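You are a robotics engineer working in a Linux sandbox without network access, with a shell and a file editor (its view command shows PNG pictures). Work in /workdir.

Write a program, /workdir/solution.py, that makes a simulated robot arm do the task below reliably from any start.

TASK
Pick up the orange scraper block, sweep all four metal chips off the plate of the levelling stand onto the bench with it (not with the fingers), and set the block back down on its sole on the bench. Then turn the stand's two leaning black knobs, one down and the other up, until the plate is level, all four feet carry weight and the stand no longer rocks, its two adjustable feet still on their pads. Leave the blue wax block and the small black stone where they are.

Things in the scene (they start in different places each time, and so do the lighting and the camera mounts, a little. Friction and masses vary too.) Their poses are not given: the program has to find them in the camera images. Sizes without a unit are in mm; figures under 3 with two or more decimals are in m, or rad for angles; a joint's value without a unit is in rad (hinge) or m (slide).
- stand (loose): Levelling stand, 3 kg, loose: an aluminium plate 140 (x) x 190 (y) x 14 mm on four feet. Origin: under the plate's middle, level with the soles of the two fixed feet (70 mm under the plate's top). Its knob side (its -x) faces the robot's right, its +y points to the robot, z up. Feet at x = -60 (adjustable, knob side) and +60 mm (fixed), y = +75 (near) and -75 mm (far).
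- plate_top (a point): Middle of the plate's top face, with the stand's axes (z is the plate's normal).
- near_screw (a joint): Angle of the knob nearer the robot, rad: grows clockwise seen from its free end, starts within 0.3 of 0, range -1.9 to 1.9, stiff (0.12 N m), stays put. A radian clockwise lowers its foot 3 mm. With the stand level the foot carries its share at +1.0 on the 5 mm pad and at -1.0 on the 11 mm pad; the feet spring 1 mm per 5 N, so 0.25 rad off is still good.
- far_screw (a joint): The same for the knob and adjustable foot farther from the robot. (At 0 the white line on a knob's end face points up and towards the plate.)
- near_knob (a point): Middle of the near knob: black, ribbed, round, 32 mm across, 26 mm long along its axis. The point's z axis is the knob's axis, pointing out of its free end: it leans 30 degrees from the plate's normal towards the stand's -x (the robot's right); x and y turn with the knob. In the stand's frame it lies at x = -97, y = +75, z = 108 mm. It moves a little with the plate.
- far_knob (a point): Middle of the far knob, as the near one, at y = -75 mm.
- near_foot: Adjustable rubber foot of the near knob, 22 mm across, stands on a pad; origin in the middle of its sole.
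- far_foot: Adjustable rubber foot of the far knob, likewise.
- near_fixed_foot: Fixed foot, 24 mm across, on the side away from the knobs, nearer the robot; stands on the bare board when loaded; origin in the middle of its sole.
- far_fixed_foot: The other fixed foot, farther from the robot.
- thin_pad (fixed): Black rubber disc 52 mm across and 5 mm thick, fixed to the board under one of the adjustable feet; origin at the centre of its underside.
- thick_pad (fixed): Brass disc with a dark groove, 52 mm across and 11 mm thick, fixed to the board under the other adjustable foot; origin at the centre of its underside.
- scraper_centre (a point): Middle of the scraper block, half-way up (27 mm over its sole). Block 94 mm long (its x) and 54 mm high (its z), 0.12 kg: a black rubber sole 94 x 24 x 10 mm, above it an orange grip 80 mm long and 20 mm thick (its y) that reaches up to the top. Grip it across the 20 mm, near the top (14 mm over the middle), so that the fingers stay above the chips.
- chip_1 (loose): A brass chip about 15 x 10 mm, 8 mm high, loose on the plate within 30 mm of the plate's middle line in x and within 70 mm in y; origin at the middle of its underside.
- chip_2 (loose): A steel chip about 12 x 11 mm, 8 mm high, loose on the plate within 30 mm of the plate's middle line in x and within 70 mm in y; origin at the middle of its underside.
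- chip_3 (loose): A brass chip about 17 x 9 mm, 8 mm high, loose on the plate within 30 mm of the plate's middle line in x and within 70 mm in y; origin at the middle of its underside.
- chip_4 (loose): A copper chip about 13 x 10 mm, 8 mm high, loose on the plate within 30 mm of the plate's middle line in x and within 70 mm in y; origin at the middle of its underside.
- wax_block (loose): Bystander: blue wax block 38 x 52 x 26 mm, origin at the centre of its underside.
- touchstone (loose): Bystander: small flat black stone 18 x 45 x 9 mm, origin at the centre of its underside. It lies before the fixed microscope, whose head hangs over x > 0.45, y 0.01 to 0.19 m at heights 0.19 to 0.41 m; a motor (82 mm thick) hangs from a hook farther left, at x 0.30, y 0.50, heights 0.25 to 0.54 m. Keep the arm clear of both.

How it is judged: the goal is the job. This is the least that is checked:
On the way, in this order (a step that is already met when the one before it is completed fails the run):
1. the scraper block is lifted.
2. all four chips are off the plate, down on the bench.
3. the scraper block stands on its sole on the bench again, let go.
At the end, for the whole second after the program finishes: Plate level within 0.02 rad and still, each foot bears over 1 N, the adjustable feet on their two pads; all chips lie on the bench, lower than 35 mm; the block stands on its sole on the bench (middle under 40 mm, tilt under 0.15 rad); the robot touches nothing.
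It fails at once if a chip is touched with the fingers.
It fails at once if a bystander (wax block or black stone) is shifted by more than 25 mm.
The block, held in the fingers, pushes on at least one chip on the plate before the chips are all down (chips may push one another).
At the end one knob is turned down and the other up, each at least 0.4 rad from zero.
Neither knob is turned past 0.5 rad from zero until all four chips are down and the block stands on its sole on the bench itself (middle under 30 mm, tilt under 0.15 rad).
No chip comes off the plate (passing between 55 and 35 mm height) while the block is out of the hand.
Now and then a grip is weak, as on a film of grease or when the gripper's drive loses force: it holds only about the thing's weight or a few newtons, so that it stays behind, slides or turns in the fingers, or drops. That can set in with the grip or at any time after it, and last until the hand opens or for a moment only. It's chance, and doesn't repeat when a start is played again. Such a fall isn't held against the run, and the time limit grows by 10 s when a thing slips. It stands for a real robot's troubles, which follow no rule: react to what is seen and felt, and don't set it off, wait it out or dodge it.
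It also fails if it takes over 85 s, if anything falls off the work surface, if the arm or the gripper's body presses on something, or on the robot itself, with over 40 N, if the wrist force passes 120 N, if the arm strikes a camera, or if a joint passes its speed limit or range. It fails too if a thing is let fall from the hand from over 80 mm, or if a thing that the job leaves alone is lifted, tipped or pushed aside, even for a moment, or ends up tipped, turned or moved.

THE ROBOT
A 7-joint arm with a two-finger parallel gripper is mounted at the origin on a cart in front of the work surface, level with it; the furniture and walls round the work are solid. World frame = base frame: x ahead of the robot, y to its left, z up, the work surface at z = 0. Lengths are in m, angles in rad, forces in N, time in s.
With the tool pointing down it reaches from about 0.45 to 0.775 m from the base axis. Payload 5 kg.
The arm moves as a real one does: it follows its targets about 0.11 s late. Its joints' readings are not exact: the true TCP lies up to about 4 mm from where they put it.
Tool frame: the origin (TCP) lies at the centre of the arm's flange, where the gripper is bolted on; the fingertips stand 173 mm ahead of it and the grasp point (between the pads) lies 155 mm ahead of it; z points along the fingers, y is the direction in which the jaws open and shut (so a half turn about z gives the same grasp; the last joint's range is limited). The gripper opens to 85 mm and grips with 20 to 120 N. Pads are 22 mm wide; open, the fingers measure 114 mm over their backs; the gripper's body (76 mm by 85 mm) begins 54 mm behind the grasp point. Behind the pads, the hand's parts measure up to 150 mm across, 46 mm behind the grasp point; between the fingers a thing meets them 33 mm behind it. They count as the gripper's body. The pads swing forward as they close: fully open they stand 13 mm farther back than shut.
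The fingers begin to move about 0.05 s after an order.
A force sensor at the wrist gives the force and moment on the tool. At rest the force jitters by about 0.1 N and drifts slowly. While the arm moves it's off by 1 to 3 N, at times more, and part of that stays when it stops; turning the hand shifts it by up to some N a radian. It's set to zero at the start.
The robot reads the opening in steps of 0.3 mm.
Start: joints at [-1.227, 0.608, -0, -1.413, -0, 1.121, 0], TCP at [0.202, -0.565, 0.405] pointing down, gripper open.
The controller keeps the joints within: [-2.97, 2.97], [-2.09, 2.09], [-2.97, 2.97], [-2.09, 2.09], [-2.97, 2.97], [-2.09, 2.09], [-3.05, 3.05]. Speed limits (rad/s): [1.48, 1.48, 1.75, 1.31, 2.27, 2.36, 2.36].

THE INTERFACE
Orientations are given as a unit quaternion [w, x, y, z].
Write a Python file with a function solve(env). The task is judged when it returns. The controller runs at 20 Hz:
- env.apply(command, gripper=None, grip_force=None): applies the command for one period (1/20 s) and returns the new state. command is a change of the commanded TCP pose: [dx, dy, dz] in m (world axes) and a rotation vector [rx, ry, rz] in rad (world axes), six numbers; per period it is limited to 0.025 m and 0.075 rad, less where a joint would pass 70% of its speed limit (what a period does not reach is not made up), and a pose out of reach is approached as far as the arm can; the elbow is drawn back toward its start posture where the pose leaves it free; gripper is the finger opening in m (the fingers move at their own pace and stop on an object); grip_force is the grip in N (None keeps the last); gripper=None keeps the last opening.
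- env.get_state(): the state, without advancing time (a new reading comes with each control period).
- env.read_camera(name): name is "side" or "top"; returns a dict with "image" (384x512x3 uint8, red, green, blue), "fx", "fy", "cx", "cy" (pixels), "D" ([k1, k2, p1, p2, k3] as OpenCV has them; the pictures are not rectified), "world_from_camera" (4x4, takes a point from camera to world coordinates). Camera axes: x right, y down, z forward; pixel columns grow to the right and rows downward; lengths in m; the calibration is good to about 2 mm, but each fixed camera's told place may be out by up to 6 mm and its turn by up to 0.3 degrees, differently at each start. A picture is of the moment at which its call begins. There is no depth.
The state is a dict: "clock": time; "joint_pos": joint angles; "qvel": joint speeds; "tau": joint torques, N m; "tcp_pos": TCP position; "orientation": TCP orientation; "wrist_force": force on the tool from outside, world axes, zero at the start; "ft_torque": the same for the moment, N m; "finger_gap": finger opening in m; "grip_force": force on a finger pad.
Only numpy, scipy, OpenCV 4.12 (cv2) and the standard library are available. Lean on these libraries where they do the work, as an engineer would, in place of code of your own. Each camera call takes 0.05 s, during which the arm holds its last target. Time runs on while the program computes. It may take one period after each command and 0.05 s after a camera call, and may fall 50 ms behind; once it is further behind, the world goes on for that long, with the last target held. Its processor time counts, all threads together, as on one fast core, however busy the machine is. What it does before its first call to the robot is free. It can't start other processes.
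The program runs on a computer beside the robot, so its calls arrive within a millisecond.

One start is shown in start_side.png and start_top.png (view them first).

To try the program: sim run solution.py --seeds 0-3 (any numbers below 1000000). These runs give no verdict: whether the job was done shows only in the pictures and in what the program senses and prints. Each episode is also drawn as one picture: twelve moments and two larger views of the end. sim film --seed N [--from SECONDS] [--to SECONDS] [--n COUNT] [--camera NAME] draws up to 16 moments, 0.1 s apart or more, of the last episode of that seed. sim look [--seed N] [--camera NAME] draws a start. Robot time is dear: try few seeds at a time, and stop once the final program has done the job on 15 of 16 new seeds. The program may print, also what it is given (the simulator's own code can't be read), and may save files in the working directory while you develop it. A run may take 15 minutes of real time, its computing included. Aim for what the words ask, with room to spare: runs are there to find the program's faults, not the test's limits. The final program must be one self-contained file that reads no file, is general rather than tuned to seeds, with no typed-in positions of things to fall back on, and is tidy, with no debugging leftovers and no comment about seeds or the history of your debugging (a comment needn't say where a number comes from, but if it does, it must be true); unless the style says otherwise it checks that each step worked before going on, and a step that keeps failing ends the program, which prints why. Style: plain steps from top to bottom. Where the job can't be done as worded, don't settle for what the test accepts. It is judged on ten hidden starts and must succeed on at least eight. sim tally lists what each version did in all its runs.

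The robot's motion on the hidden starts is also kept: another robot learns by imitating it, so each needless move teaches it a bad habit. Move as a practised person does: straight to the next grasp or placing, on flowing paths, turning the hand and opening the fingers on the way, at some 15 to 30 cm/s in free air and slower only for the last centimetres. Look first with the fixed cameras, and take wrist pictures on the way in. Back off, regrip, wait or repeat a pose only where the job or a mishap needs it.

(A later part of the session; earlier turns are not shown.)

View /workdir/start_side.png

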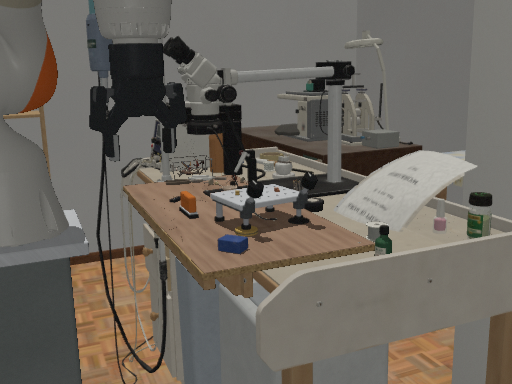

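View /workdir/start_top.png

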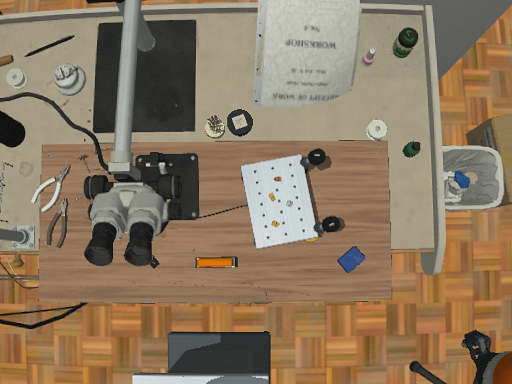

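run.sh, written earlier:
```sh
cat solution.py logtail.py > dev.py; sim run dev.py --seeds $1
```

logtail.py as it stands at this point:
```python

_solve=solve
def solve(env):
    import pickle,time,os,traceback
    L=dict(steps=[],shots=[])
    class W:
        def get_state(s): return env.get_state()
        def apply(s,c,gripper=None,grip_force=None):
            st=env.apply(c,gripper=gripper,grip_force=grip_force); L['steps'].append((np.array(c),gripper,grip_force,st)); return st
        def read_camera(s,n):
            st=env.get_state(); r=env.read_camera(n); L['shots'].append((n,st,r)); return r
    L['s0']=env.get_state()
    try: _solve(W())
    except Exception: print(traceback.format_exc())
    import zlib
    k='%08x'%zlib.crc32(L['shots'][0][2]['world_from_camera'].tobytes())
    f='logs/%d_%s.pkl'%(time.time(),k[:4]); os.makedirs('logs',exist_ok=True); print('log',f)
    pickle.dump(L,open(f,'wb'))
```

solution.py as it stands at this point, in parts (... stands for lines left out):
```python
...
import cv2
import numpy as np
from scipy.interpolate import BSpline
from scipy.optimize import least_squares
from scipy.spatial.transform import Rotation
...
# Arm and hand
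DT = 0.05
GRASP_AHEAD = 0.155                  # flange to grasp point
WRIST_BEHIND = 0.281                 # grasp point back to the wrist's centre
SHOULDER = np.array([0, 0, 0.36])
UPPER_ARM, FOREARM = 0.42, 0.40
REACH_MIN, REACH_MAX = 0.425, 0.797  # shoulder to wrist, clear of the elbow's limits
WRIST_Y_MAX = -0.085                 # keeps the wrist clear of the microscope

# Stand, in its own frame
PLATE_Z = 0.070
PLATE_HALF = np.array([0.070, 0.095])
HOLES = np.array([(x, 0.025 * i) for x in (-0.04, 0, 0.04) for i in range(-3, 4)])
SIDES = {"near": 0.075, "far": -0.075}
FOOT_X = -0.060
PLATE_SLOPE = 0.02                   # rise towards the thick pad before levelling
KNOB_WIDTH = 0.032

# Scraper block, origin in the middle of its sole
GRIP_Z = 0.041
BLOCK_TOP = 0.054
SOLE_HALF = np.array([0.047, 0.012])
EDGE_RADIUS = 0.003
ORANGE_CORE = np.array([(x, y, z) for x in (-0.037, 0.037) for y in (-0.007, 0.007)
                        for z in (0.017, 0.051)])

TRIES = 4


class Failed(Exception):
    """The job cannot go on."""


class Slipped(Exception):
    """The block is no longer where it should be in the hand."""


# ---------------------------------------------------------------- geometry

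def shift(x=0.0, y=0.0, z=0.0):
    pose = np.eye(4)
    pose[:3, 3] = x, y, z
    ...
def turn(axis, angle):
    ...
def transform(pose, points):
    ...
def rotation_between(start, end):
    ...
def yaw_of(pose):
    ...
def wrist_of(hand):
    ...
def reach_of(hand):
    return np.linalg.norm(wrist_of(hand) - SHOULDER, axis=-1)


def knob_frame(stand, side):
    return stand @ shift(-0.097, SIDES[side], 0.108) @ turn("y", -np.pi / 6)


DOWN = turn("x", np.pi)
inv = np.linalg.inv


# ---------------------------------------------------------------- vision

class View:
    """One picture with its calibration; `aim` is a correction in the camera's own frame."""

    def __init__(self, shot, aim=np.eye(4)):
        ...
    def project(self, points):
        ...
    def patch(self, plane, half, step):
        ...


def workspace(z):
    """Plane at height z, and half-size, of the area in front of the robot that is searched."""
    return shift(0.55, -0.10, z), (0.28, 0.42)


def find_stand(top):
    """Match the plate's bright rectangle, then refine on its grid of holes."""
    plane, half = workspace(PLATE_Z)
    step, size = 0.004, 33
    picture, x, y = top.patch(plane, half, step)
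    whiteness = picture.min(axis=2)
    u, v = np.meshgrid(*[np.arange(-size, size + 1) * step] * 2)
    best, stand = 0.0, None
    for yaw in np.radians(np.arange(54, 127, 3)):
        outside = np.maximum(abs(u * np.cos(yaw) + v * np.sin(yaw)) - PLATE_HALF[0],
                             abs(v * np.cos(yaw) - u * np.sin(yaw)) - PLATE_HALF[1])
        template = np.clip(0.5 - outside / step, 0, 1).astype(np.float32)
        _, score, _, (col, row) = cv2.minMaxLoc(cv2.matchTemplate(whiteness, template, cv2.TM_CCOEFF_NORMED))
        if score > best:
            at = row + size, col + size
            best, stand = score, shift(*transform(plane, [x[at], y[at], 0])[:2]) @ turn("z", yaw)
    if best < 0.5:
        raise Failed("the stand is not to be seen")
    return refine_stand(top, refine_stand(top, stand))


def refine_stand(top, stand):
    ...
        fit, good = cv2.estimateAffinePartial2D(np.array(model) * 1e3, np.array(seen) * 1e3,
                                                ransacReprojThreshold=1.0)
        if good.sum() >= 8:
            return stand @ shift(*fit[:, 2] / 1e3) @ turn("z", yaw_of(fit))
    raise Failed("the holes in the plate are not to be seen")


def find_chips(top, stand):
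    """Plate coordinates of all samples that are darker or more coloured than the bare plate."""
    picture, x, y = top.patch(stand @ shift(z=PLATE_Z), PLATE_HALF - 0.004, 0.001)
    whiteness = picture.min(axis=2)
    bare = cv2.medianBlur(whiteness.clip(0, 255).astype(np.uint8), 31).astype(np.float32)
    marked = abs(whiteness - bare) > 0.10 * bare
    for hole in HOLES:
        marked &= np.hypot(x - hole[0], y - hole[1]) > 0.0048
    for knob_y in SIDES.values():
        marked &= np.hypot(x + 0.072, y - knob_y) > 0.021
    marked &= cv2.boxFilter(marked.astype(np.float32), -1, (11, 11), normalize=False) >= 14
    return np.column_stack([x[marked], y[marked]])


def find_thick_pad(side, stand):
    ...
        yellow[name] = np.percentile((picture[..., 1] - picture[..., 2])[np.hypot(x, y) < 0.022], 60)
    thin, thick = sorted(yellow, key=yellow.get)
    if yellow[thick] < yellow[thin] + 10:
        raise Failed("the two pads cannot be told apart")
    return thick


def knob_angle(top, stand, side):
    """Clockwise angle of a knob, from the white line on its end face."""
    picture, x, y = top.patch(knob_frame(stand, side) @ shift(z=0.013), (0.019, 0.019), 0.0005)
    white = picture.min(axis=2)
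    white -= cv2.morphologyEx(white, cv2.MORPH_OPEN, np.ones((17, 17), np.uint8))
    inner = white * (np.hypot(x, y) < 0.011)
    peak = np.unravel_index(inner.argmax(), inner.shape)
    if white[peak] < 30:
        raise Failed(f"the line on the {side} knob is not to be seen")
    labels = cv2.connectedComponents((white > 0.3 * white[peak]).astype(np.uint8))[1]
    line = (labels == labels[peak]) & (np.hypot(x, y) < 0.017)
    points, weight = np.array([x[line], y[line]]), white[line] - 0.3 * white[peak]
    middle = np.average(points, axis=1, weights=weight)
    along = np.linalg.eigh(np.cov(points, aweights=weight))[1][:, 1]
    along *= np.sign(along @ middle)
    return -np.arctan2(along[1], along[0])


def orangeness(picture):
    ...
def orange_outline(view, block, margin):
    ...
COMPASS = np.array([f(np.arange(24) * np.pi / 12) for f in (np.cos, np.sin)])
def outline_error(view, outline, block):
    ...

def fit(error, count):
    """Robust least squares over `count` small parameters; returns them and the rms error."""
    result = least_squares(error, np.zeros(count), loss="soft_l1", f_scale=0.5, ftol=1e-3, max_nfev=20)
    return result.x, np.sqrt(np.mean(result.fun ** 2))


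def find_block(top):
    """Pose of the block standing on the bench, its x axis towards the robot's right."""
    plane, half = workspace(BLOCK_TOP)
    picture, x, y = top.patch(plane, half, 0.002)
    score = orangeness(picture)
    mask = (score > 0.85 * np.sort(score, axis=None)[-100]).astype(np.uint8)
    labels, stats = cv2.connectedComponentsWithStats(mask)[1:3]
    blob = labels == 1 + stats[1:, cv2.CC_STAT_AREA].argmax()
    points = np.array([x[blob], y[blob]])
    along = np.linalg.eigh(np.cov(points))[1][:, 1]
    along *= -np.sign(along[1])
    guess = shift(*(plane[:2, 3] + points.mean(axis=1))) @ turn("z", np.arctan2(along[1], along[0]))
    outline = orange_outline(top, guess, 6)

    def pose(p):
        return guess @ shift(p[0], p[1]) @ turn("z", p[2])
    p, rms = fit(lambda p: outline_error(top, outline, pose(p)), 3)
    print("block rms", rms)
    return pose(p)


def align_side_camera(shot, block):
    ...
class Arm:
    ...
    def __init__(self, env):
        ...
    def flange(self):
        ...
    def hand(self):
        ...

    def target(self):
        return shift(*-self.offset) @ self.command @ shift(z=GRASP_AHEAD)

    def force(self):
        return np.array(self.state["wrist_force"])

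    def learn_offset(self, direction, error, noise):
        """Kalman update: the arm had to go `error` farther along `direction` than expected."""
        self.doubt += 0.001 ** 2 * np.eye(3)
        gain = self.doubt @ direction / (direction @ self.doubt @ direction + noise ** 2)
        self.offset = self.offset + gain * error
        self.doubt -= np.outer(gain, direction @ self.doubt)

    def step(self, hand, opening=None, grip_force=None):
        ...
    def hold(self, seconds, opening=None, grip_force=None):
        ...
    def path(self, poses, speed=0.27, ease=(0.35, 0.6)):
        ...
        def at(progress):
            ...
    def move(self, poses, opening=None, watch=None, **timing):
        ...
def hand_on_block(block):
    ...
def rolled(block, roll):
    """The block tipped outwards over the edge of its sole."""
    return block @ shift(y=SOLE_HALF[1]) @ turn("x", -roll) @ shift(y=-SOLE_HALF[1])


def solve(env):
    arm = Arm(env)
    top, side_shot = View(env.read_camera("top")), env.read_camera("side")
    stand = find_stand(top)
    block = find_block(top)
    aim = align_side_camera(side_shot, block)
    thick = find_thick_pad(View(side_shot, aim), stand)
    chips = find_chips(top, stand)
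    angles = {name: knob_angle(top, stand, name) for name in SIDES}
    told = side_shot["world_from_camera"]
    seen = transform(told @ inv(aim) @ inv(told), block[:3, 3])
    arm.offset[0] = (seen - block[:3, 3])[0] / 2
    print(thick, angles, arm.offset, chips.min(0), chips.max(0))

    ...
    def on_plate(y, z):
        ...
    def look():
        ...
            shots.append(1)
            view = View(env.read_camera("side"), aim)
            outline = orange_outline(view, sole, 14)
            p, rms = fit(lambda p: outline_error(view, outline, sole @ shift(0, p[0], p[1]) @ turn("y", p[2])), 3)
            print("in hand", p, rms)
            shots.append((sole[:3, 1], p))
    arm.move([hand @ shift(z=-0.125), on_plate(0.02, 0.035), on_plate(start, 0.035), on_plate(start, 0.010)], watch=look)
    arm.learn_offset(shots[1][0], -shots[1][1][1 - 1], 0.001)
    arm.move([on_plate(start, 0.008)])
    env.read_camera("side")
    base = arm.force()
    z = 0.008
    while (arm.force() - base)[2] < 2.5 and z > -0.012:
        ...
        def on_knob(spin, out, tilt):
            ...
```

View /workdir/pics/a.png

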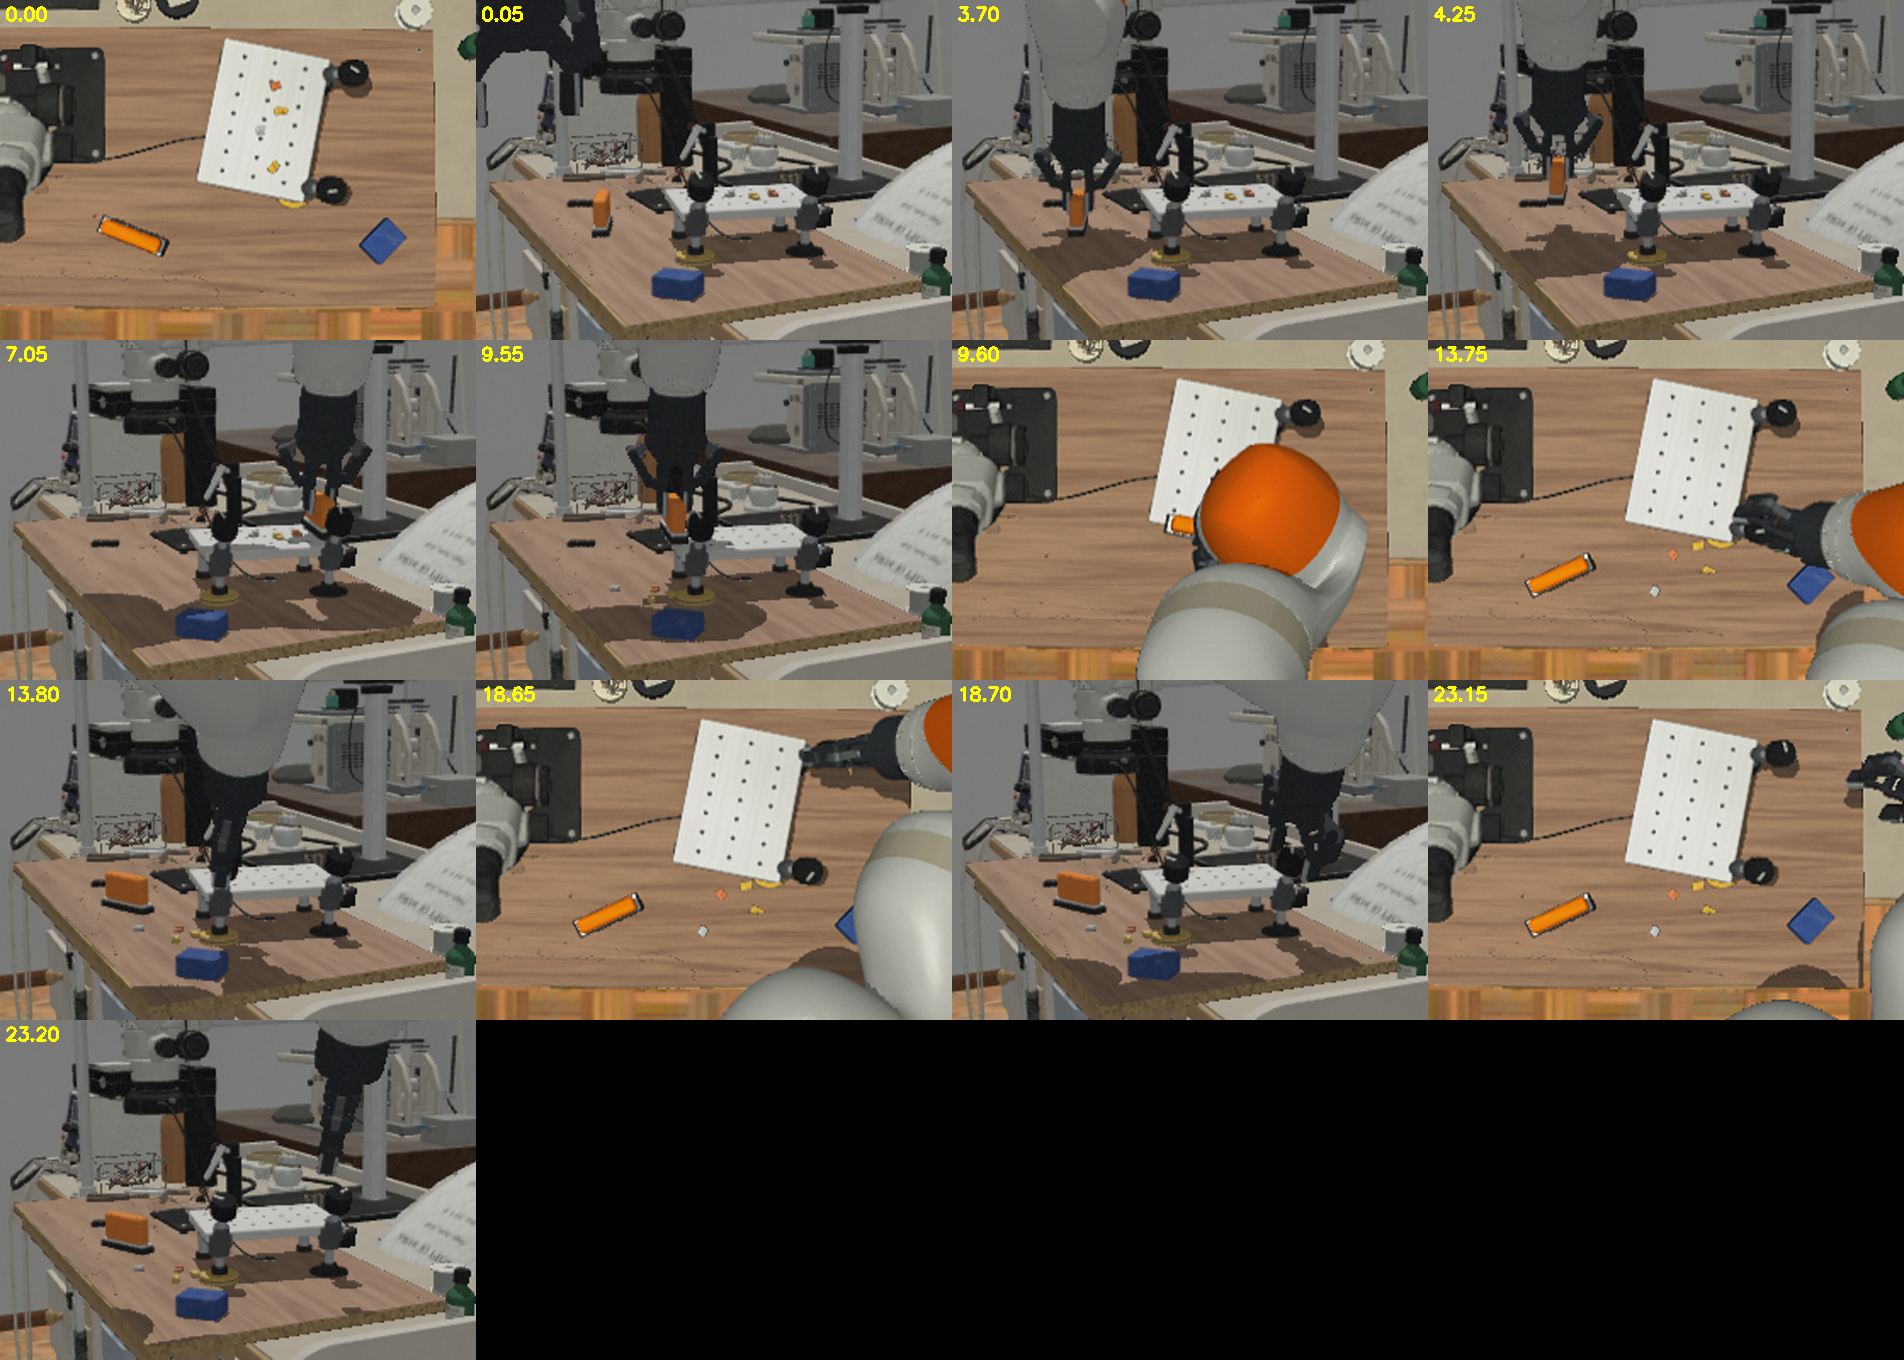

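```bash
cd /workdir; cat > edit1.py <<'E'
s=open('solution.py').read()
head=s[:s.index('def find_block(top):')]
head=head.replace('''WRIST_Y_MAX = -0.085                 # keeps the wrist clear of the microscope
''','''WRIST_Y_MAX = -0.085                 # keeps the wrist clear of the microscope
FORCE_LIMIT = 35.0
''').replace('''KNOB_WIDTH = 0.032
''','''KNOB_WIDTH = 0.032
KNOB_FORCE = 40.0
KNOB_TOLERANCE = 0.15
''').replace('''GRIP_Z = 0.041
''','''GRIP_Z = 0.041
BLOCK_FORCE = 60.0
BLOCK_OPENING = 0.055
''').replace('''    """The block is no longer where it should be in the hand."""
''','''    """The block is held weakly or has moved in the fingers; `grip` is the hand in its frame now."""

    def __init__(self, grip):
        super().__init__()
        self.grip = grip


class Dropped(Exception):
    """The block is out of the hand."""
''').replace('''DOWN = turn("x", np.pi)
inv = np.linalg.inv
''','''def at_height(pose, z):
    return shift(z=z - pose[2, 3]) @ pose


def rolled(block, roll):
    """The block tipped outwards over the edge of its sole."""
    return block @ shift(y=SOLE_HALF[1]) @ turn("x", -roll) @ shift(y=-SOLE_HALF[1])


inv = np.linalg.inv
DOWN = turn("x", np.pi)
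# The hand in the block's frame. It leans to the right, away from the microscope.
GRIP = shift(z=GRIP_Z) @ turn("y", np.radians(12)) @ DOWN
''').replace('''    for knob_y in SIDES.values():
        marked &= np.hypot(x + 0.072, y - knob_y) > 0.021
''','''    for knob_y in SIDES.values():
        marked &= np.hypot(x + 0.072, y - knob_y) > 0.021
    finger = (picture.max(axis=2) < 0.45 * np.median(whiteness)).astype(np.uint8)
    finger = cv2.morphologyEx(finger, cv2.MORPH_OPEN, np.ones((6, 6), np.uint8))
    marked &= cv2.dilate(finger, np.ones((21, 21), np.uint8)) == 0
''')
tail='''def find_block(top, z):
    """Pose of the block if it stands on its sole at height z, its x axis to the robot's right."""
    plane, half = workspace(z + BLOCK_TOP)
    step = 0.002
    picture, x, y = top.patch(plane, half, step)
    score = orangeness(picture)
    count, labels, stats, _ = cv2.connectedComponentsWithStats((score > 0.68).astype(np.uint8))
    area = stats[:, cv2.CC_STAT_AREA] * step ** 2
    blobs = [labels == i for i in range(1, count) if 0.0008 < area[i] < 0.005]
    if not blobs:
        raise Failed("the block is not to be seen")
    blob = max(blobs, key=lambda blob: score[blob].mean())
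    points = np.array([x[blob], y[blob]])
    along = np.linalg.eigh(np.cov(points))[1][:, 1]
    along *= -np.sign(along[1])
    guess = shift(*(plane[:2, 3] + points.mean(axis=1)), z) @ turn("z", np.arctan2(along[1], along[0]))
    outline = orange_outline(top, guess, 14)

    def pose(p):
        return guess @ shift(p[0], p[1]) @ turn("z", p[2])
    p, rms = fit(lambda p: outline_error(top, outline, pose(p)), 3)
    return pose(p), rms


class Cameras:
    """The two fixed cameras, the side one turned slightly so that it agrees with the top one."""

    def __init__(self, env):
        self.env = env
        self.aim = np.eye(4)

    def top(self):
        return View(self.env.read_camera("top"))

    def side(self):
        return View(self.env.read_camera("side"), self.aim)

    def align(self, side, block):
        """Align the side view on the block; returns by how much it had placed the block differently."""
        outline = orange_outline(side, block, 14)
        if outline is None:
            raise Failed("the side camera does not see the block")
        told = side.pose

        def error(p):
            side.pose = told @ turn("xy", p)
            return outline_error(side, outline, block)
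        self.aim = turn("xy", fit(error, 2)[0])
        side.pose = told @ self.aim
        return transform(told @ inv(side.pose), block[:3, 3]) - block[:3, 3]


# ---------------------------------------------------------------- motion

class Arm:
    """Moves the hand's frame (tool axes, origin at the grasp point) along smooth paths."""

    def __init__(self, env):
        self.env = env
        self.state = env.get_state()
        self.offset = np.zeros(3)
        self.doubt = np.diag([0.005, 0.005, 0.002]) ** 2
        self.command = self.flange()
        self.opening = 0.085

    def flange(self):
        pose = shift(*self.state["tcp_pos"])
        pose[:3, :3] = Rotation.from_quat(self.state["orientation"], scalar_first=True).as_matrix()
        return pose

    def hand(self):
        return shift(*-self.offset) @ self.flange() @ shift(z=GRASP_AHEAD)

    def target(self):
        return shift(*-self.offset) @ self.command @ shift(z=GRASP_AHEAD)

    def force(self):
        return np.array(self.state["wrist_force"])

    def learn_offset(self, direction, error, noise):
        """Kalman update: the arm has to go `error` farther along `direction` than it was thought."""
        self.doubt += 0.001 ** 2 * np.eye(3)
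        gain = self.doubt @ direction / (direction @ self.doubt @ direction + noise ** 2)
        self.offset = self.offset + gain * error
        self.doubt -= np.outer(gain, direction @ self.doubt)

    def step(self, hand, opening=None, grip_force=None):
        goal = shift(*self.offset) @ hand @ shift(z=-GRASP_AHEAD)
        change = np.r_[goal[:3, 3] - self.command[:3, 3], rotation_between(self.command, goal)]
        if opening is not None:
            self.opening = float(opening)
        self.state = self.env.apply(change, gripper=self.opening, grip_force=grip_force)
        self.command = goal

    def hold(self, seconds, opening=None, grip_force=None):
        for _ in range(round(seconds / DT)):
            self.step(self.target(), opening, grip_force)

    def path(self, poses, speed=0.27, ease=(0.35, 0.55)):
        """One pose per period on a spline from the present target, guided by `poses`, to their last.

        `ease` gives the times for speeding up and for slowing down.
        """
        poses = [self.target()] + list(poses)
        points = np.array([np.r_[pose[:3, 3], rotation_between(poses[0], pose)] for pose in poses])
        degree = min(2, len(points) - 1)
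        knots = np.linspace(0, 1, len(points) - degree + 1)
        spline = BSpline(np.r_[[0] * degree, knots, [1] * degree], points, degree)

        def at(progress):
            values = spline(progress)
            result = np.tile(np.eye(4), (len(values), 1, 1))
            result[:, :3, :3] = Rotation.from_rotvec(values[:, 3:]).as_matrix() @ poses[0][:3, :3]
            result[:, :3, 3] = values[:, :3]
            return result

        grid = np.linspace(0, 1, 200)
        moves = np.diff(spline(grid), axis=0)
        cosine = (reach_of(at(grid)) ** 2 - UPPER_ARM ** 2 - FOREARM ** 2) / (2 * UPPER_ARM * FOREARM)
        elbow = np.arccos(cosine.clip(-1, 1))
        needs = [np.linalg.norm(moves[:, :3], axis=1) / speed,
                 np.linalg.norm(moves[:, 3:], axis=1) / 1.0,
                 abs(np.diff(elbow)) / 0.75]
        time = np.r_[0, np.cumsum(np.linalg.norm(needs, 4, axis=0) + 1e-9)]
        rise, fall = (np.sin(np.linspace(0, np.pi / 2, round(t / DT) + 2)[1:-1]) ** 2 for t in ease)
        cruise = max(0, int(np.ceil(time[-1] / DT - rise.sum() - fall.sum())))
        pace = np.cumsum(np.r_[rise, np.ones(cruise), fall[::-1]])
        return at(np.interp(pace / pace[-1] * time[-1], time, grid))

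    def move(self, poses, opening=None, watch=None, yielding=False, **timing):
        """Follow a path, bringing the fingers to `opening` on the way; `watch` runs each period.

        A yielding hand gives way to forces of more than a few newtons.
        """
        path = self.path(poses, **timing)
        widths = np.linspace(self.opening, self.opening if opening is None else opening, len(path))
        offset, give = self.offset, np.zeros(3)
        unloaded = self.force() if yielding is True else yielding
        for pose, width in zip(path, widths):
            self.step(shift(*(give + offset - self.offset)) @ pose, width)
            if yielding is not False:
                push = self.force() - unloaded
                give += 3e-5 * (push - push.clip(-2, 2))
            if watch:
                watch()
            if np.linalg.norm(self.force()) > FORCE_LIMIT:
                self.step(self.hand())
                raise Failed("the hand ran into something")

    def lower(self, depth):
        """Creep down by at most `depth`; True if it stopped because it touched."""
        start, unloaded = self.target(), self.force()[2]
        for z in np.arange(0.0005, depth, 0.0005):
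            self.step(shift(z=-z) @ start)
            if self.force()[2] > unloaded + 2.5:
                self.step(at_height(start, self.hand()[2, 3]))
                return True
        return False


# ---------------------------------------------------------------- the block

CARRY_Z = PLATE_Z + 0.035            # height of the sole when it crosses the plate


class Watch:
    """Feels the grip each period and takes one side picture when each of `moments` comes true.

    A moment is a test on the block's expected pose.
    """

    def __init__(self, arm, cameras, moments=(), calibrate=False):
        self.arm, self.cameras = arm, cameras
        self.moments = list(moments)
        self.calibrate = calibrate

    def __call__(self):
        if self.arm.state["finger_gap"] < 0.012:
            raise Dropped
        if self.moments and self.moments[0](self.arm.hand() @ inv(GRIP)):
            self.moments.pop(0)
            self.look()

    def look(self):
        hand, weak = self.arm.hand(), self.arm.state["grip_force"] < BLOCK_FORCE / 2
        view = self.cameras.side()
        block = hand @ inv(GRIP)
        outline = orange_outline(view, shift(z=-0.008) @ block, 14)
        if outline is None:
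            raise Dropped

        def slip(p):
            return shift(z=GRIP_Z) @ turn("y", p[2]) @ shift(z=p[1] - GRIP_Z)
        p, rms = fit(lambda p: outline_error(view, outline, block @ shift(y=p[0]) @ slip(p)), 3)
        if weak or abs(p[1]) > 0.008 or abs(p[2]) > 0.06:
            raise Slipped(inv(slip(p)) @ GRIP)
        if self.calibrate:
            self.arm.learn_offset(block[:3, 1], -p[0], 0.001)
            self.calibrate = False
        self.sag = -p[1]


def hand_on_block(block):
    """Close to the base the hand also has to roll outwards; the block lines up as the jaws shut."""
    for roll in np.radians(np.arange(16)):
        hand = rolled(block, roll) @ GRIP
        if REACH_MIN < reach_of(hand) < REACH_MAX:
            return hand
    raise Failed("the block is out of reach")


def resting_place(block, plate):
    """The spot near the block's first place that the hand reaches upright, farthest from the chips."""
    steps = np.arange(-0.04, 0.041, 0.005)
    turned = shift(*block[:3, 3]) @ turn("z", np.radians(-70))
    spots = [shift(dx, dy) @ turned for dx in steps for dy in steps]
    spots = [spot for spot in spots
             if reach_of(spot @ GRIP) > REACH_MIN and wrist_of(spot @ GRIP)[1] < WRIST_Y_MAX]
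    if not spots:
        raise Failed("there is no place to put the block down")
    return max(spots, key=lambda spot: np.linalg.norm(spot[:2, 3] - plate[:2, 3]))


def pick_up(arm, block, from_afar):
    hand = hand_on_block(block)
    if from_afar:
        over = at_height(hand, max(hand[2, 3] + 0.11, 0.16))
        start = arm.target()
        midway = shift(*(start[:3, 3] + over[:3, 3]) / 2)
        midway[:3, :3] = Rotation.from_rotvec(0.6 * rotation_between(start, over)).as_matrix() @ start[:3, :3]
        midway[0, 3] += max(0, REACH_MIN + 0.07 - reach_of(midway))
        arm.move([midway, over, shift(z=0.02) @ hand, hand], BLOCK_OPENING)
    else:
        arm.move([hand], ease=(0.15, 0.25))
    arm.hold(0.4, 0.0, BLOCK_FORCE)
    if not 0.015 < arm.state["finger_gap"] < 0.026:
        raise Dropped


def rise(arm):
    """Guide poses that take the block straight up to carrying height."""
    hand = arm.target()
    return [shift(z=0.01) @ hand, at_height(hand, CARRY_Z + GRIP_Z + 0.005)]


def put_down(arm, spot, grip=GRIP, via=(), watch=None, sag=0.0):
    """Stand the block on a spot and open the fingers."""
    hand = hand_on_block(spot) @ inv(GRIP) @ grip
    arm.move([*via, shift(z=0.004 + sag) @ hand], watch=watch)
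    arm.lower(0.009)
    arm.hold(0.25, BLOCK_OPENING)


def on_plate(plate, y, z=0.0):
    """Pose of the block across the plate's middle line."""
    return plate @ shift(0, y, z) @ turn("z", np.pi)


def sweep(arm, cameras, plate, chips, calibrate):
    """Carry the block behind the chips, feel for the plate and push them over its near edge."""
    start = max(chips[:, 1].min() - 0.010, -0.087) - SOLE_HALF[1]
    lifted_z = (arm.hand() @ inv(GRIP))[2, 3] + 0.02
    watch = Watch(arm, cameras, [lambda block: block[2, 3] > lifted_z,
                                 lambda block: (inv(plate) @ block)[1, 3] < start + 0.06], calibrate)
    up = rise(arm)
    over = at_height(on_plate(plate, start) @ GRIP, CARRY_Z + GRIP_Z)
    ahead = over.copy()
    ahead[:3, 3] = (over[:3, 3] + up[-1][:3, 3]) / 2
    arm.move([*up, ahead, over, on_plate(plate, start, 0.018) @ GRIP, on_plate(plate, start, 0.006) @ GRIP],
             watch=watch)
    if not arm.lower(0.012):
        raise Slipped(GRIP)
    height = (inv(plate) @ arm.target() @ inv(GRIP))[2, 3] + 0.002
    end = PLATE_HALF[1] + 0.006 - SOLE_HALF[1]
    arm.move([on_plate(plate, start, height + 0.0005) @ GRIP, on_plate(plate, start + 0.01, height) @ GRIP,
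              on_plate(plate, end, height) @ GRIP],
             watch=watch, yielding=arm.force() - [0, 0, 2.5], speed=0.14, ease=(0.4, 1.2))
    return height - 0.002


def carry_back(arm, cameras, rest, sag):
    lifted_z = (arm.hand() @ inv(GRIP))[2, 3] + 0.008
    watch = Watch(arm, cameras, [lambda block: block[2, 3] > lifted_z])
    up = at_height(arm.target(), CARRY_Z + GRIP_Z)
    hand = rest @ GRIP
    put_down(arm, rest, via=[up, at_height(hand, CARRY_Z + GRIP_Z), shift(z=0.025) @ hand], watch=watch, sag=sag)


def nearest_support(arm, plate, rest, chips):
    """Where to stand a slipping block: the bench beside the stand, or a clear end of the plate."""
    block = arm.hand() @ inv(GRIP)
    x, y = (inv(plate) @ block)[:2, 3]
    if abs(x) > PLATE_HALF[0] or y > PLATE_HALF[1] + 0.02:
        return rest
    if len(chips) == 0:
        return on_plate(plate, np.clip(y, -0.08, 0.08))
    return on_plate(plate, np.clip(chips[:, 1].min() - 0.017, -0.090, 0.08))


def withdraw(arm, stand, opening):
    """Rise and go to the right of the stand, where the arm hides nothing from the cameras."""
    clear = stand @ shift(-0.19, 0.0, 0.20) @ turn("y", -0.35) @ turn("z", np.pi) @ DOWN
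    arm.move([shift(z=0.01) @ arm.target(), at_height(arm.target(), 0.20), clear], opening)


def locate_block(cameras, stand):
    """Find the block again, standing on the bench or on the plate."""
    top, side = cameras.top(), cameras.side()
    options = []
    for z in (0.0, PLATE_Z):
        block, rms = find_block(top, z)
        outline = orange_outline(side, block, 14)
        if outline is not None:
            options.append((np.median(abs(outline_error(side, outline, block))) + rms, block))
    if not options or min(option[0] for option in options) > 4:
        raise Failed("the block has fallen over")
    return min(options, key=lambda option: option[0])[1]


def clear_plate(arm, cameras, stand, plate, block, rest, chips):
    """Pick the block up, sweep if there are chips, and stand it on the bench."""
    from_afar = True
    for _ in range(TRIES):
        sag = 0.0
        try:
            pick_up(arm, block, from_afar)
            if len(chips):
                sag = sweep(arm, cameras, plate, chips, calibrate=True)
                chips = chips[:0]
            carry_back(arm, cameras, rest, sag)
            return
        except Slipped as slipped:
            print("The block slipped: standing it down to grip it again.")
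            here = arm.hand() @ inv(GRIP)
            if np.linalg.norm((here - block)[:2, 3]) > 0.015:
                block = nearest_support(arm, plate, rest, chips)
            over = at_height(block @ slipped.grip, arm.target()[2, 3])
            put_down(arm, block, slipped.grip, [over])
            if block is rest and len(chips) == 0:
                return
            from_afar = False
        except Dropped:
            print("The block is out of the hand: looking for it.")
            arm.hold(0.3, BLOCK_OPENING)
            withdraw(arm, stand, BLOCK_OPENING)
            block, from_afar = locate_block(cameras, stand), True
    raise Failed("the block keeps slipping out of the grip")


# ---------------------------------------------------------------- the knobs

class KnobGrip:
    """Hand poses for turning a knob by `change`, the jaws' sweep centred on the knob's lean."""

    def __init__(self, stand, side, change):
        self.knob, self.change = knob_frame(stand, side), change
        for self.tilt in np.radians(np.arange(16)):
            if max(reach_of(self.hand(progress, 0.05)) for progress in (0, 1)) < REACH_MAX:
                return
        raise Failed(f"the {side} knob is out of reach")

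    def hand(self, progress, back=0.0):
        spin = self.change * (0.5 - progress) - np.pi / 2
        return self.knob @ turn("z", spin) @ shift(z=0.007 + back) @ turn("y", -self.tilt) @ DOWN


def reach_for_knob(arm, grip, via):
    jaw = grip.hand(0)[:3, 1]
    opening = KNOB_WIDTH + 2 * (0.005 + 2.2 * np.sqrt(jaw @ arm.doubt @ jaw))
    arm.move([*via, grip.hand(0, 0.075), grip.hand(0, 0.015), grip.hand(0)], opening)


def turn_knob(arm, grip):
    """Centre the hand on the knob by the first finger's touch, grip, turn and let go."""
    arm.hold(0.05)
    jaw, unloaded = grip.hand(0)[:3, 1], arm.force()
    while abs((arm.force() - unloaded) @ jaw) < 1.5 and arm.state["finger_gap"] > KNOB_WIDTH + 0.001:
        arm.step(arm.target(), arm.opening - 0.002, KNOB_FORCE)
    error = np.sign((arm.force() - unloaded) @ jaw) * max(arm.state["finger_gap"] - KNOB_WIDTH + 0.001, 0) / 2
    arm.learn_offset(jaw, error, 0.0005)
    arm.opening = arm.state["finger_gap"]
    arm.move([grip.hand(0)], KNOB_WIDTH - 0.002, speed=0.04, ease=(0.05, 0.1))
    arm.hold(0.15, 0.0, KNOB_FORCE)
    if arm.state["finger_gap"] > KNOB_WIDTH - 0.006:
        arm.move([grip.hand(1)], yielding=unloaded, ease=(0.25, 0.3))
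        arm.hold(0.1)
    arm.hold(0.15, 0.05)


def leave_knob(arm):
    return [arm.target() @ shift(z=-0.015), arm.target() @ shift(z=-0.07)]


# ---------------------------------------------------------------- the job

def do_job(env):
    arm, cameras = Arm(env), Cameras(env)

    # Look.
    top, side = cameras.top(), cameras.side()
    stand = find_stand(top)
    block, _ = find_block(top, 0.0)
    arm.offset[0] = cameras.align(side, block)[0] / 2
    thick = find_thick_pad(side, stand)
    chips = find_chips(top, stand)
    if len(chips) == 0:
        raise Failed("no chips are to be seen on the plate")
    goals = {name: -1.0 if name == thick else 1.0 for name in SIDES}
    changes = {name: goals[name] - knob_angle(top, stand, name) for name in SIDES}
    plate = stand @ shift(z=PLATE_Z) @ turn("x", PLATE_SLOPE * np.sign(SIDES[thick]))
    rest = resting_place(block, plate)

    # Sweep. The result is checked from the near knob, where the arm hides neither plate nor block.
    for _ in range(TRIES):
        clear_plate(arm, cameras, stand, plate, block, rest, chips)
        grip = KnobGrip(stand, "near", changes["near"])
        over = at_height(arm.target(), 0.18)
        reach_for_knob(arm, grip, [shift(z=0.01) @ arm.target(), over])
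        top = cameras.top()
        chips = find_chips(top, stand)
        block, rms = find_block(top, 0.0)
        if len(chips) == 0 and rms < 1.5:
            break
        print("Chips are left on the plate or the block does not stand: going back to the block.")
        arm.move(leave_knob(arm))
        block = locate_block(cameras, stand)
    else:
        raise Failed("the plate cannot be swept clean")

    # Level. Each round turns the knobs that are off, then draws back and reads their lines.
    via = None
    for _ in range(TRIES):
        for name, change in changes.items():
            grip = KnobGrip(stand, name, change)
            if via is not None:
                reach_for_knob(arm, grip, via)
            turn_knob(arm, grip)
            via = leave_knob(arm)
        arm.move([*via, shift(-0.05, -0.05, 0.01) @ via[-1]])
        via = []
        top = cameras.top()
        stand = refine_stand(top, stand)
        errors = {name: goals[name] - knob_angle(top, stand, name) for name in SIDES}
        changes = {name: error for name, error in errors.items() if abs(error) > KNOB_TOLERANCE}
        if not changes:
            return
        print("Not yet at its mark:", " and ".join(changes), "knob.")
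    raise Failed("the knobs do not reach their marks")


def solve(env):
    try:
        do_job(env)
        print("Done: the plate is swept and both knobs are at their marks.")
    except Failed as reason:
        print("Stopped:", reason)
'''
open('solution.py','w').write(head+tail)
E
python3 edit1.py
cat > logtail.py <<'E'

_solve=solve
def solve(env):
    import pickle,time,os,traceback
    L=dict(steps=[],shots=[],ev=[])
    G=globals()
    def clk(): return L['steps'][-1][3]['clock'] if L['steps'] else 0
    def wrap(owner,name,fmt):
        f=owner[name] if isinstance(owner,dict) else getattr(owner,name)
        def g(*a,**k):
            r=f(*a,**k); L['ev'].append('%.1f %s %s'%(clk(),name,fmt(r,a))); return r
        if isinstance(owner,dict): owner[name]=g
        else: setattr(owner,name,g)
    wrap(G,'fit',lambda r,a:'%s rms %.2f'%(np.round(r[0]*1e3,1),r[1]))
    wrap(G,'knob_angle',lambda r,a:'%s %.2f'%(a[2],r))
    wrap(G,'find_chips',lambda r,a:len(r))
    wrap(G,'find_stand',lambda r,a:L.__setitem__('stand',r) or '%s %.0f'%(r[:2,3].round(3),np.degrees(yaw_of(r))-90))
    wrap(Arm,'learn_offset',lambda r,a:'%.1f -> %s'%(a[2]*1e3,(a[0].offset*1e3).round(1)))
    wrap(Arm,'lower',lambda r,a:'%s %.1f'%(r,(a[0].hand()[2,3]-GRIP_Z)*1e3))
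    class W:
        def get_state(s): return env.get_state()
        def apply(s,c,gripper=None,grip_force=None):
            if 'FAULT' in G: c,gripper,grip_force=G['FAULT'](clk(),c,gripper,grip_force,L)
            st=env.apply(c,gripper=gripper,grip_force=grip_force); L['steps'].append((np.array(c),gripper,grip_force,st)); return st
        def read_camera(s,n):
            st=env.get_state(); r=env.read_camera(n); L['shots'].append((n,st,r)); return r
    L['s0']=env.get_state()
    try: _solve(W())
    except Exception: print(traceback.format_exc())
    S=[x[3] for x in L['steps']]
    weak=[round(s['clock'],2) for i,s in enumerate(S) if i>8 and all(x[1]==0 for x in L['steps'][i-8:i+1]) and s['grip_force']<25]
    if weak: print('WEAK',weak[0],weak[-1],len(weak))
    if S:
        i=np.argmax([np.linalg.norm(s['wrist_force']) for s in S])
        print('maxF at %.2f; q4 %.2f..%.2f; track err %.1f'%(S[i]['clock'],min(s['joint_pos'][3] for s in S),max(s['joint_pos'][3] for s in S),1e3*np.linalg.norm(L['s0']['tcp_pos']+sum(x[0][:3] for x in L['steps'])-S[-1]['tcp_pos'])))
    print(' | '.join(L['ev']))
    import zlib
    k='%08x'%zlib.crc32(L['shots'][0][2]['world_from_camera'].tobytes())
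    f='logs/%d_%s.pkl'%(time.time(),k[:4]); os.makedirs('logs',exist_ok=True); print('log',f)
    pickle.dump(L,open(f,'wb'))
E
sh run.sh 9-11
```

```text
seed 9: ran (17.4 s)
  peaks (forces smoothed over 0.04 s; joint_speed as a share of its limit): {'wrist_N': 17.78, 'joint_speed': 0.54}
  printed:
    The block slipped: standing it down to grip it again.
    The block slipped: standing it down to grip it again.
    The block slipped: standing it down to grip it again.
    The block slipped: standing it down to grip it again.
    Stopped: the block keeps slipping out of the grip
    WEAK 15.0 15.05 2
    maxF at 3.30; q4 -2.06..-0.98; track err 0.0
    0.0 find_stand [ 0.583 -0.208] 6 | 0.0 fit [-0.5 -0.1  5.4] rms 0.54 | 0.0 fit [0.8 9.1] rms 0.33 | 0.0 find_chips 785 | 0.0 knob_angle near -0.28 | 0.0 knob_angle far -0.27 | 3.8 fit [-0.5 -1.5 -4. ] rms 1.03 | 3.8 learn_offset 0.5 -> [-5.8 -0.  -0. ] | 5.2 fit [  6.4  -4.4 -72.4] rms 2.67 | 6.8 lower True 71.6 | 8.2 fit [  7.4  -5.  -75.2] rms 3.23 | 9.9 lower True 71.2 | 11.4 fit [  6.1  -4.7 -71.5] rms 3.61 | 13.1 lower True 70.9 | 14.6 fit [  4.5  -3.9 -80.9] rms 3.86 | 15.8 lower True 74.0
    log logs/1799222658_9edb.pkl
seed 10: ran (60.35 s)
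  peaks (forces smoothed over 0.04 s; joint_speed as a share of its limit): {'wrist_N': 45.19, 'joint_speed': 0.54}
  printed:
    The block slipped: standing it down to grip it again.
    The block slipped: standing it down to grip it again.
    The block slipped: standing it down to grip it again.
    Chips are left on the plate or the block does not stand: going back to the block.
    The block slipped: standing it down to grip it again.
    The block slipped: standing it down to grip it again.
    The block slipped: standing it down to grip it again.
    Chips are left on the plate or the block does not stand: going back to the block.
    The block slipped: standing it down to grip it again.
    The block slipped: standing it down to grip it again.
    The block slipped: standing it down to grip it again.
    The block slipped: standing it down to grip it again.
    Stopped: the block keeps slipping out of the grip
    maxF at 19.95; q4 -2.03..-0.98; track err 0.0
    0.0 find_stand [ 0.579 -0.212] -8 | 0.0 fit [-0.8  0.3  2.4] rms 0.68 | 0.0 fit [-3.  2.] rms 0.17 | 0.0 find_chips 829 | 0.0 knob_angle near -0.06 | 0.0 knob_angle far 0.03 | 3.8 fit [ 10.3  -5.1 -91.8] rms 3.22 | 5.3 lower True 3.9 | 6.8 fit [  9.8  -4.9 -93.4] rms 3.54 | 8.3 lower True 3.7 | 9.8 fit [  7.8  -3.9 -94.1] rms 3.84 | 11.2 lower True 3.6 | 12.7 fit [-9.3  1.6 -8.3] rms 0.30 | 12.7 learn_offset 9.3 -> [ 7.3  3.2 -0. ] | 14.2 fit [  2.9  -1.5 -53.1] rms 2.56 | 15.3 lower True 70.0 | 17.9 fit [  2.2  -0.1 -50.1] rms 1.85 | 19.9 lower True -0.1 | 22.6 find_chips 219 | 22.6 fit [-1.  -0.   2.3] rms 0.59 | 23.6 fit [-1.1 -0.1  0.9] rms 0.59 | 23.6 fit [-0.8  0.1 -7.4] rms 1.35 | 26.7 fit [ 16.7  -4.3 -83.7] rms 3.10 | 28.2 lower True 3.5 | 29.6 fit [ 15.6  -4.  -86.2] rms 3.33 | 31.2 lower True 3.4 | 32.6 fit [ 14.7  -3.5 -97.3] rms 3.58 | 34.0 lower True 3.7 | 35.5 fit [  0.2   1.3 -16.9] rms 0.37 | 35.5 learn_offset -0.2 -> [ 7.2  3.2 -0. ] | 36.6 fit [  2.1  -0.4 -35.7] rms 2.01 | 37.9 lower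 True 71.1 | 39.8 fit [  2.6  -0.5 -58.3] rms 1.83 | 41.9 lower True -0.0 | 44.5 find_chips 224 | 44.5 fit [-1.4 -0.   8.6] rms 0.67 | 45.5 fit [-1.3  0.1 10.1] rms 0.62 | 45.5 fit [-0.8  0.3  0.7] rms 1.38 | 48.5 fit [ 16.6  -4.5 -69.3] rms 3.07 | 50.2 lower True 2.8 | 51.6 fit [ 15.6  -4.  -84.7] rms 3.31 | 53.1 lower True 3.6 | 54.5 fit [ 14.9  -3.4 -96.1] rms 3.55 | 56.0 lower True 3.7 | 57.4 fit [ 14.   -3.2 -96.3] rms 3.84 | 58.8 lower True 3.5
    log logs/1799222696_29a8.pkl
seed 11: ran (22.1 s)
  peaks (forces smoothed over 0.04 s; joint_speed as a share of its limit): {'wrist_N': 34.88, 'joint_speed': 0.56}
  printed:
    Done: the plate is swept and both knobs are at their marks.
    maxF at 10.65; q4 -2.05..-0.84; track err 1.9
    0.0 find_stand [ 0.534 -0.199] -11 | 0.0 fit [-0.9 -0.5 -5.8] rms 0.62 | 0.0 fit [-3.9 -4.3] rms 0.25 | 0.0 find_chips 837 | 0.0 knob_angle near 0.02 | 0.0 knob_angle far 0.11 | 3.8 fit [ -8.3  -3.2 -18.7] rms 0.73 | 3.8 learn_offset 8.3 -> [10.4 -3.2 -0.2] | 5.1 fit [  0.7  -1.8 -31.4] rms 1.49 | 6.2 lower True 70.3 | 8.7 fit [ 1.9 -1.4  3.9] rms 0.95 | 10.7 lower True 0.6 | 13.1 find_chips 0 | 13.1 fit [-1.2  0.4  5.8] rms 0.56 | 14.0 learn_offset -0.4 -> [10.6 -2.9 -0.2] | 18.0 learn_offset -0.4 -> [10.4 -2.6 -0.1] | 20.8 knob_angle near -1.00 | 20.8 knob_angle far 0.95
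    log logs/1799222658_7de3.pkl
seed 9 drawn, picture: /workdir/pics/film_16_9.png
seed 10 drawn, picture: /workdir/pics/film_16_10.png
seed 11 drawn, picture: /workdir/pics/film_16_11.png
3 run
```

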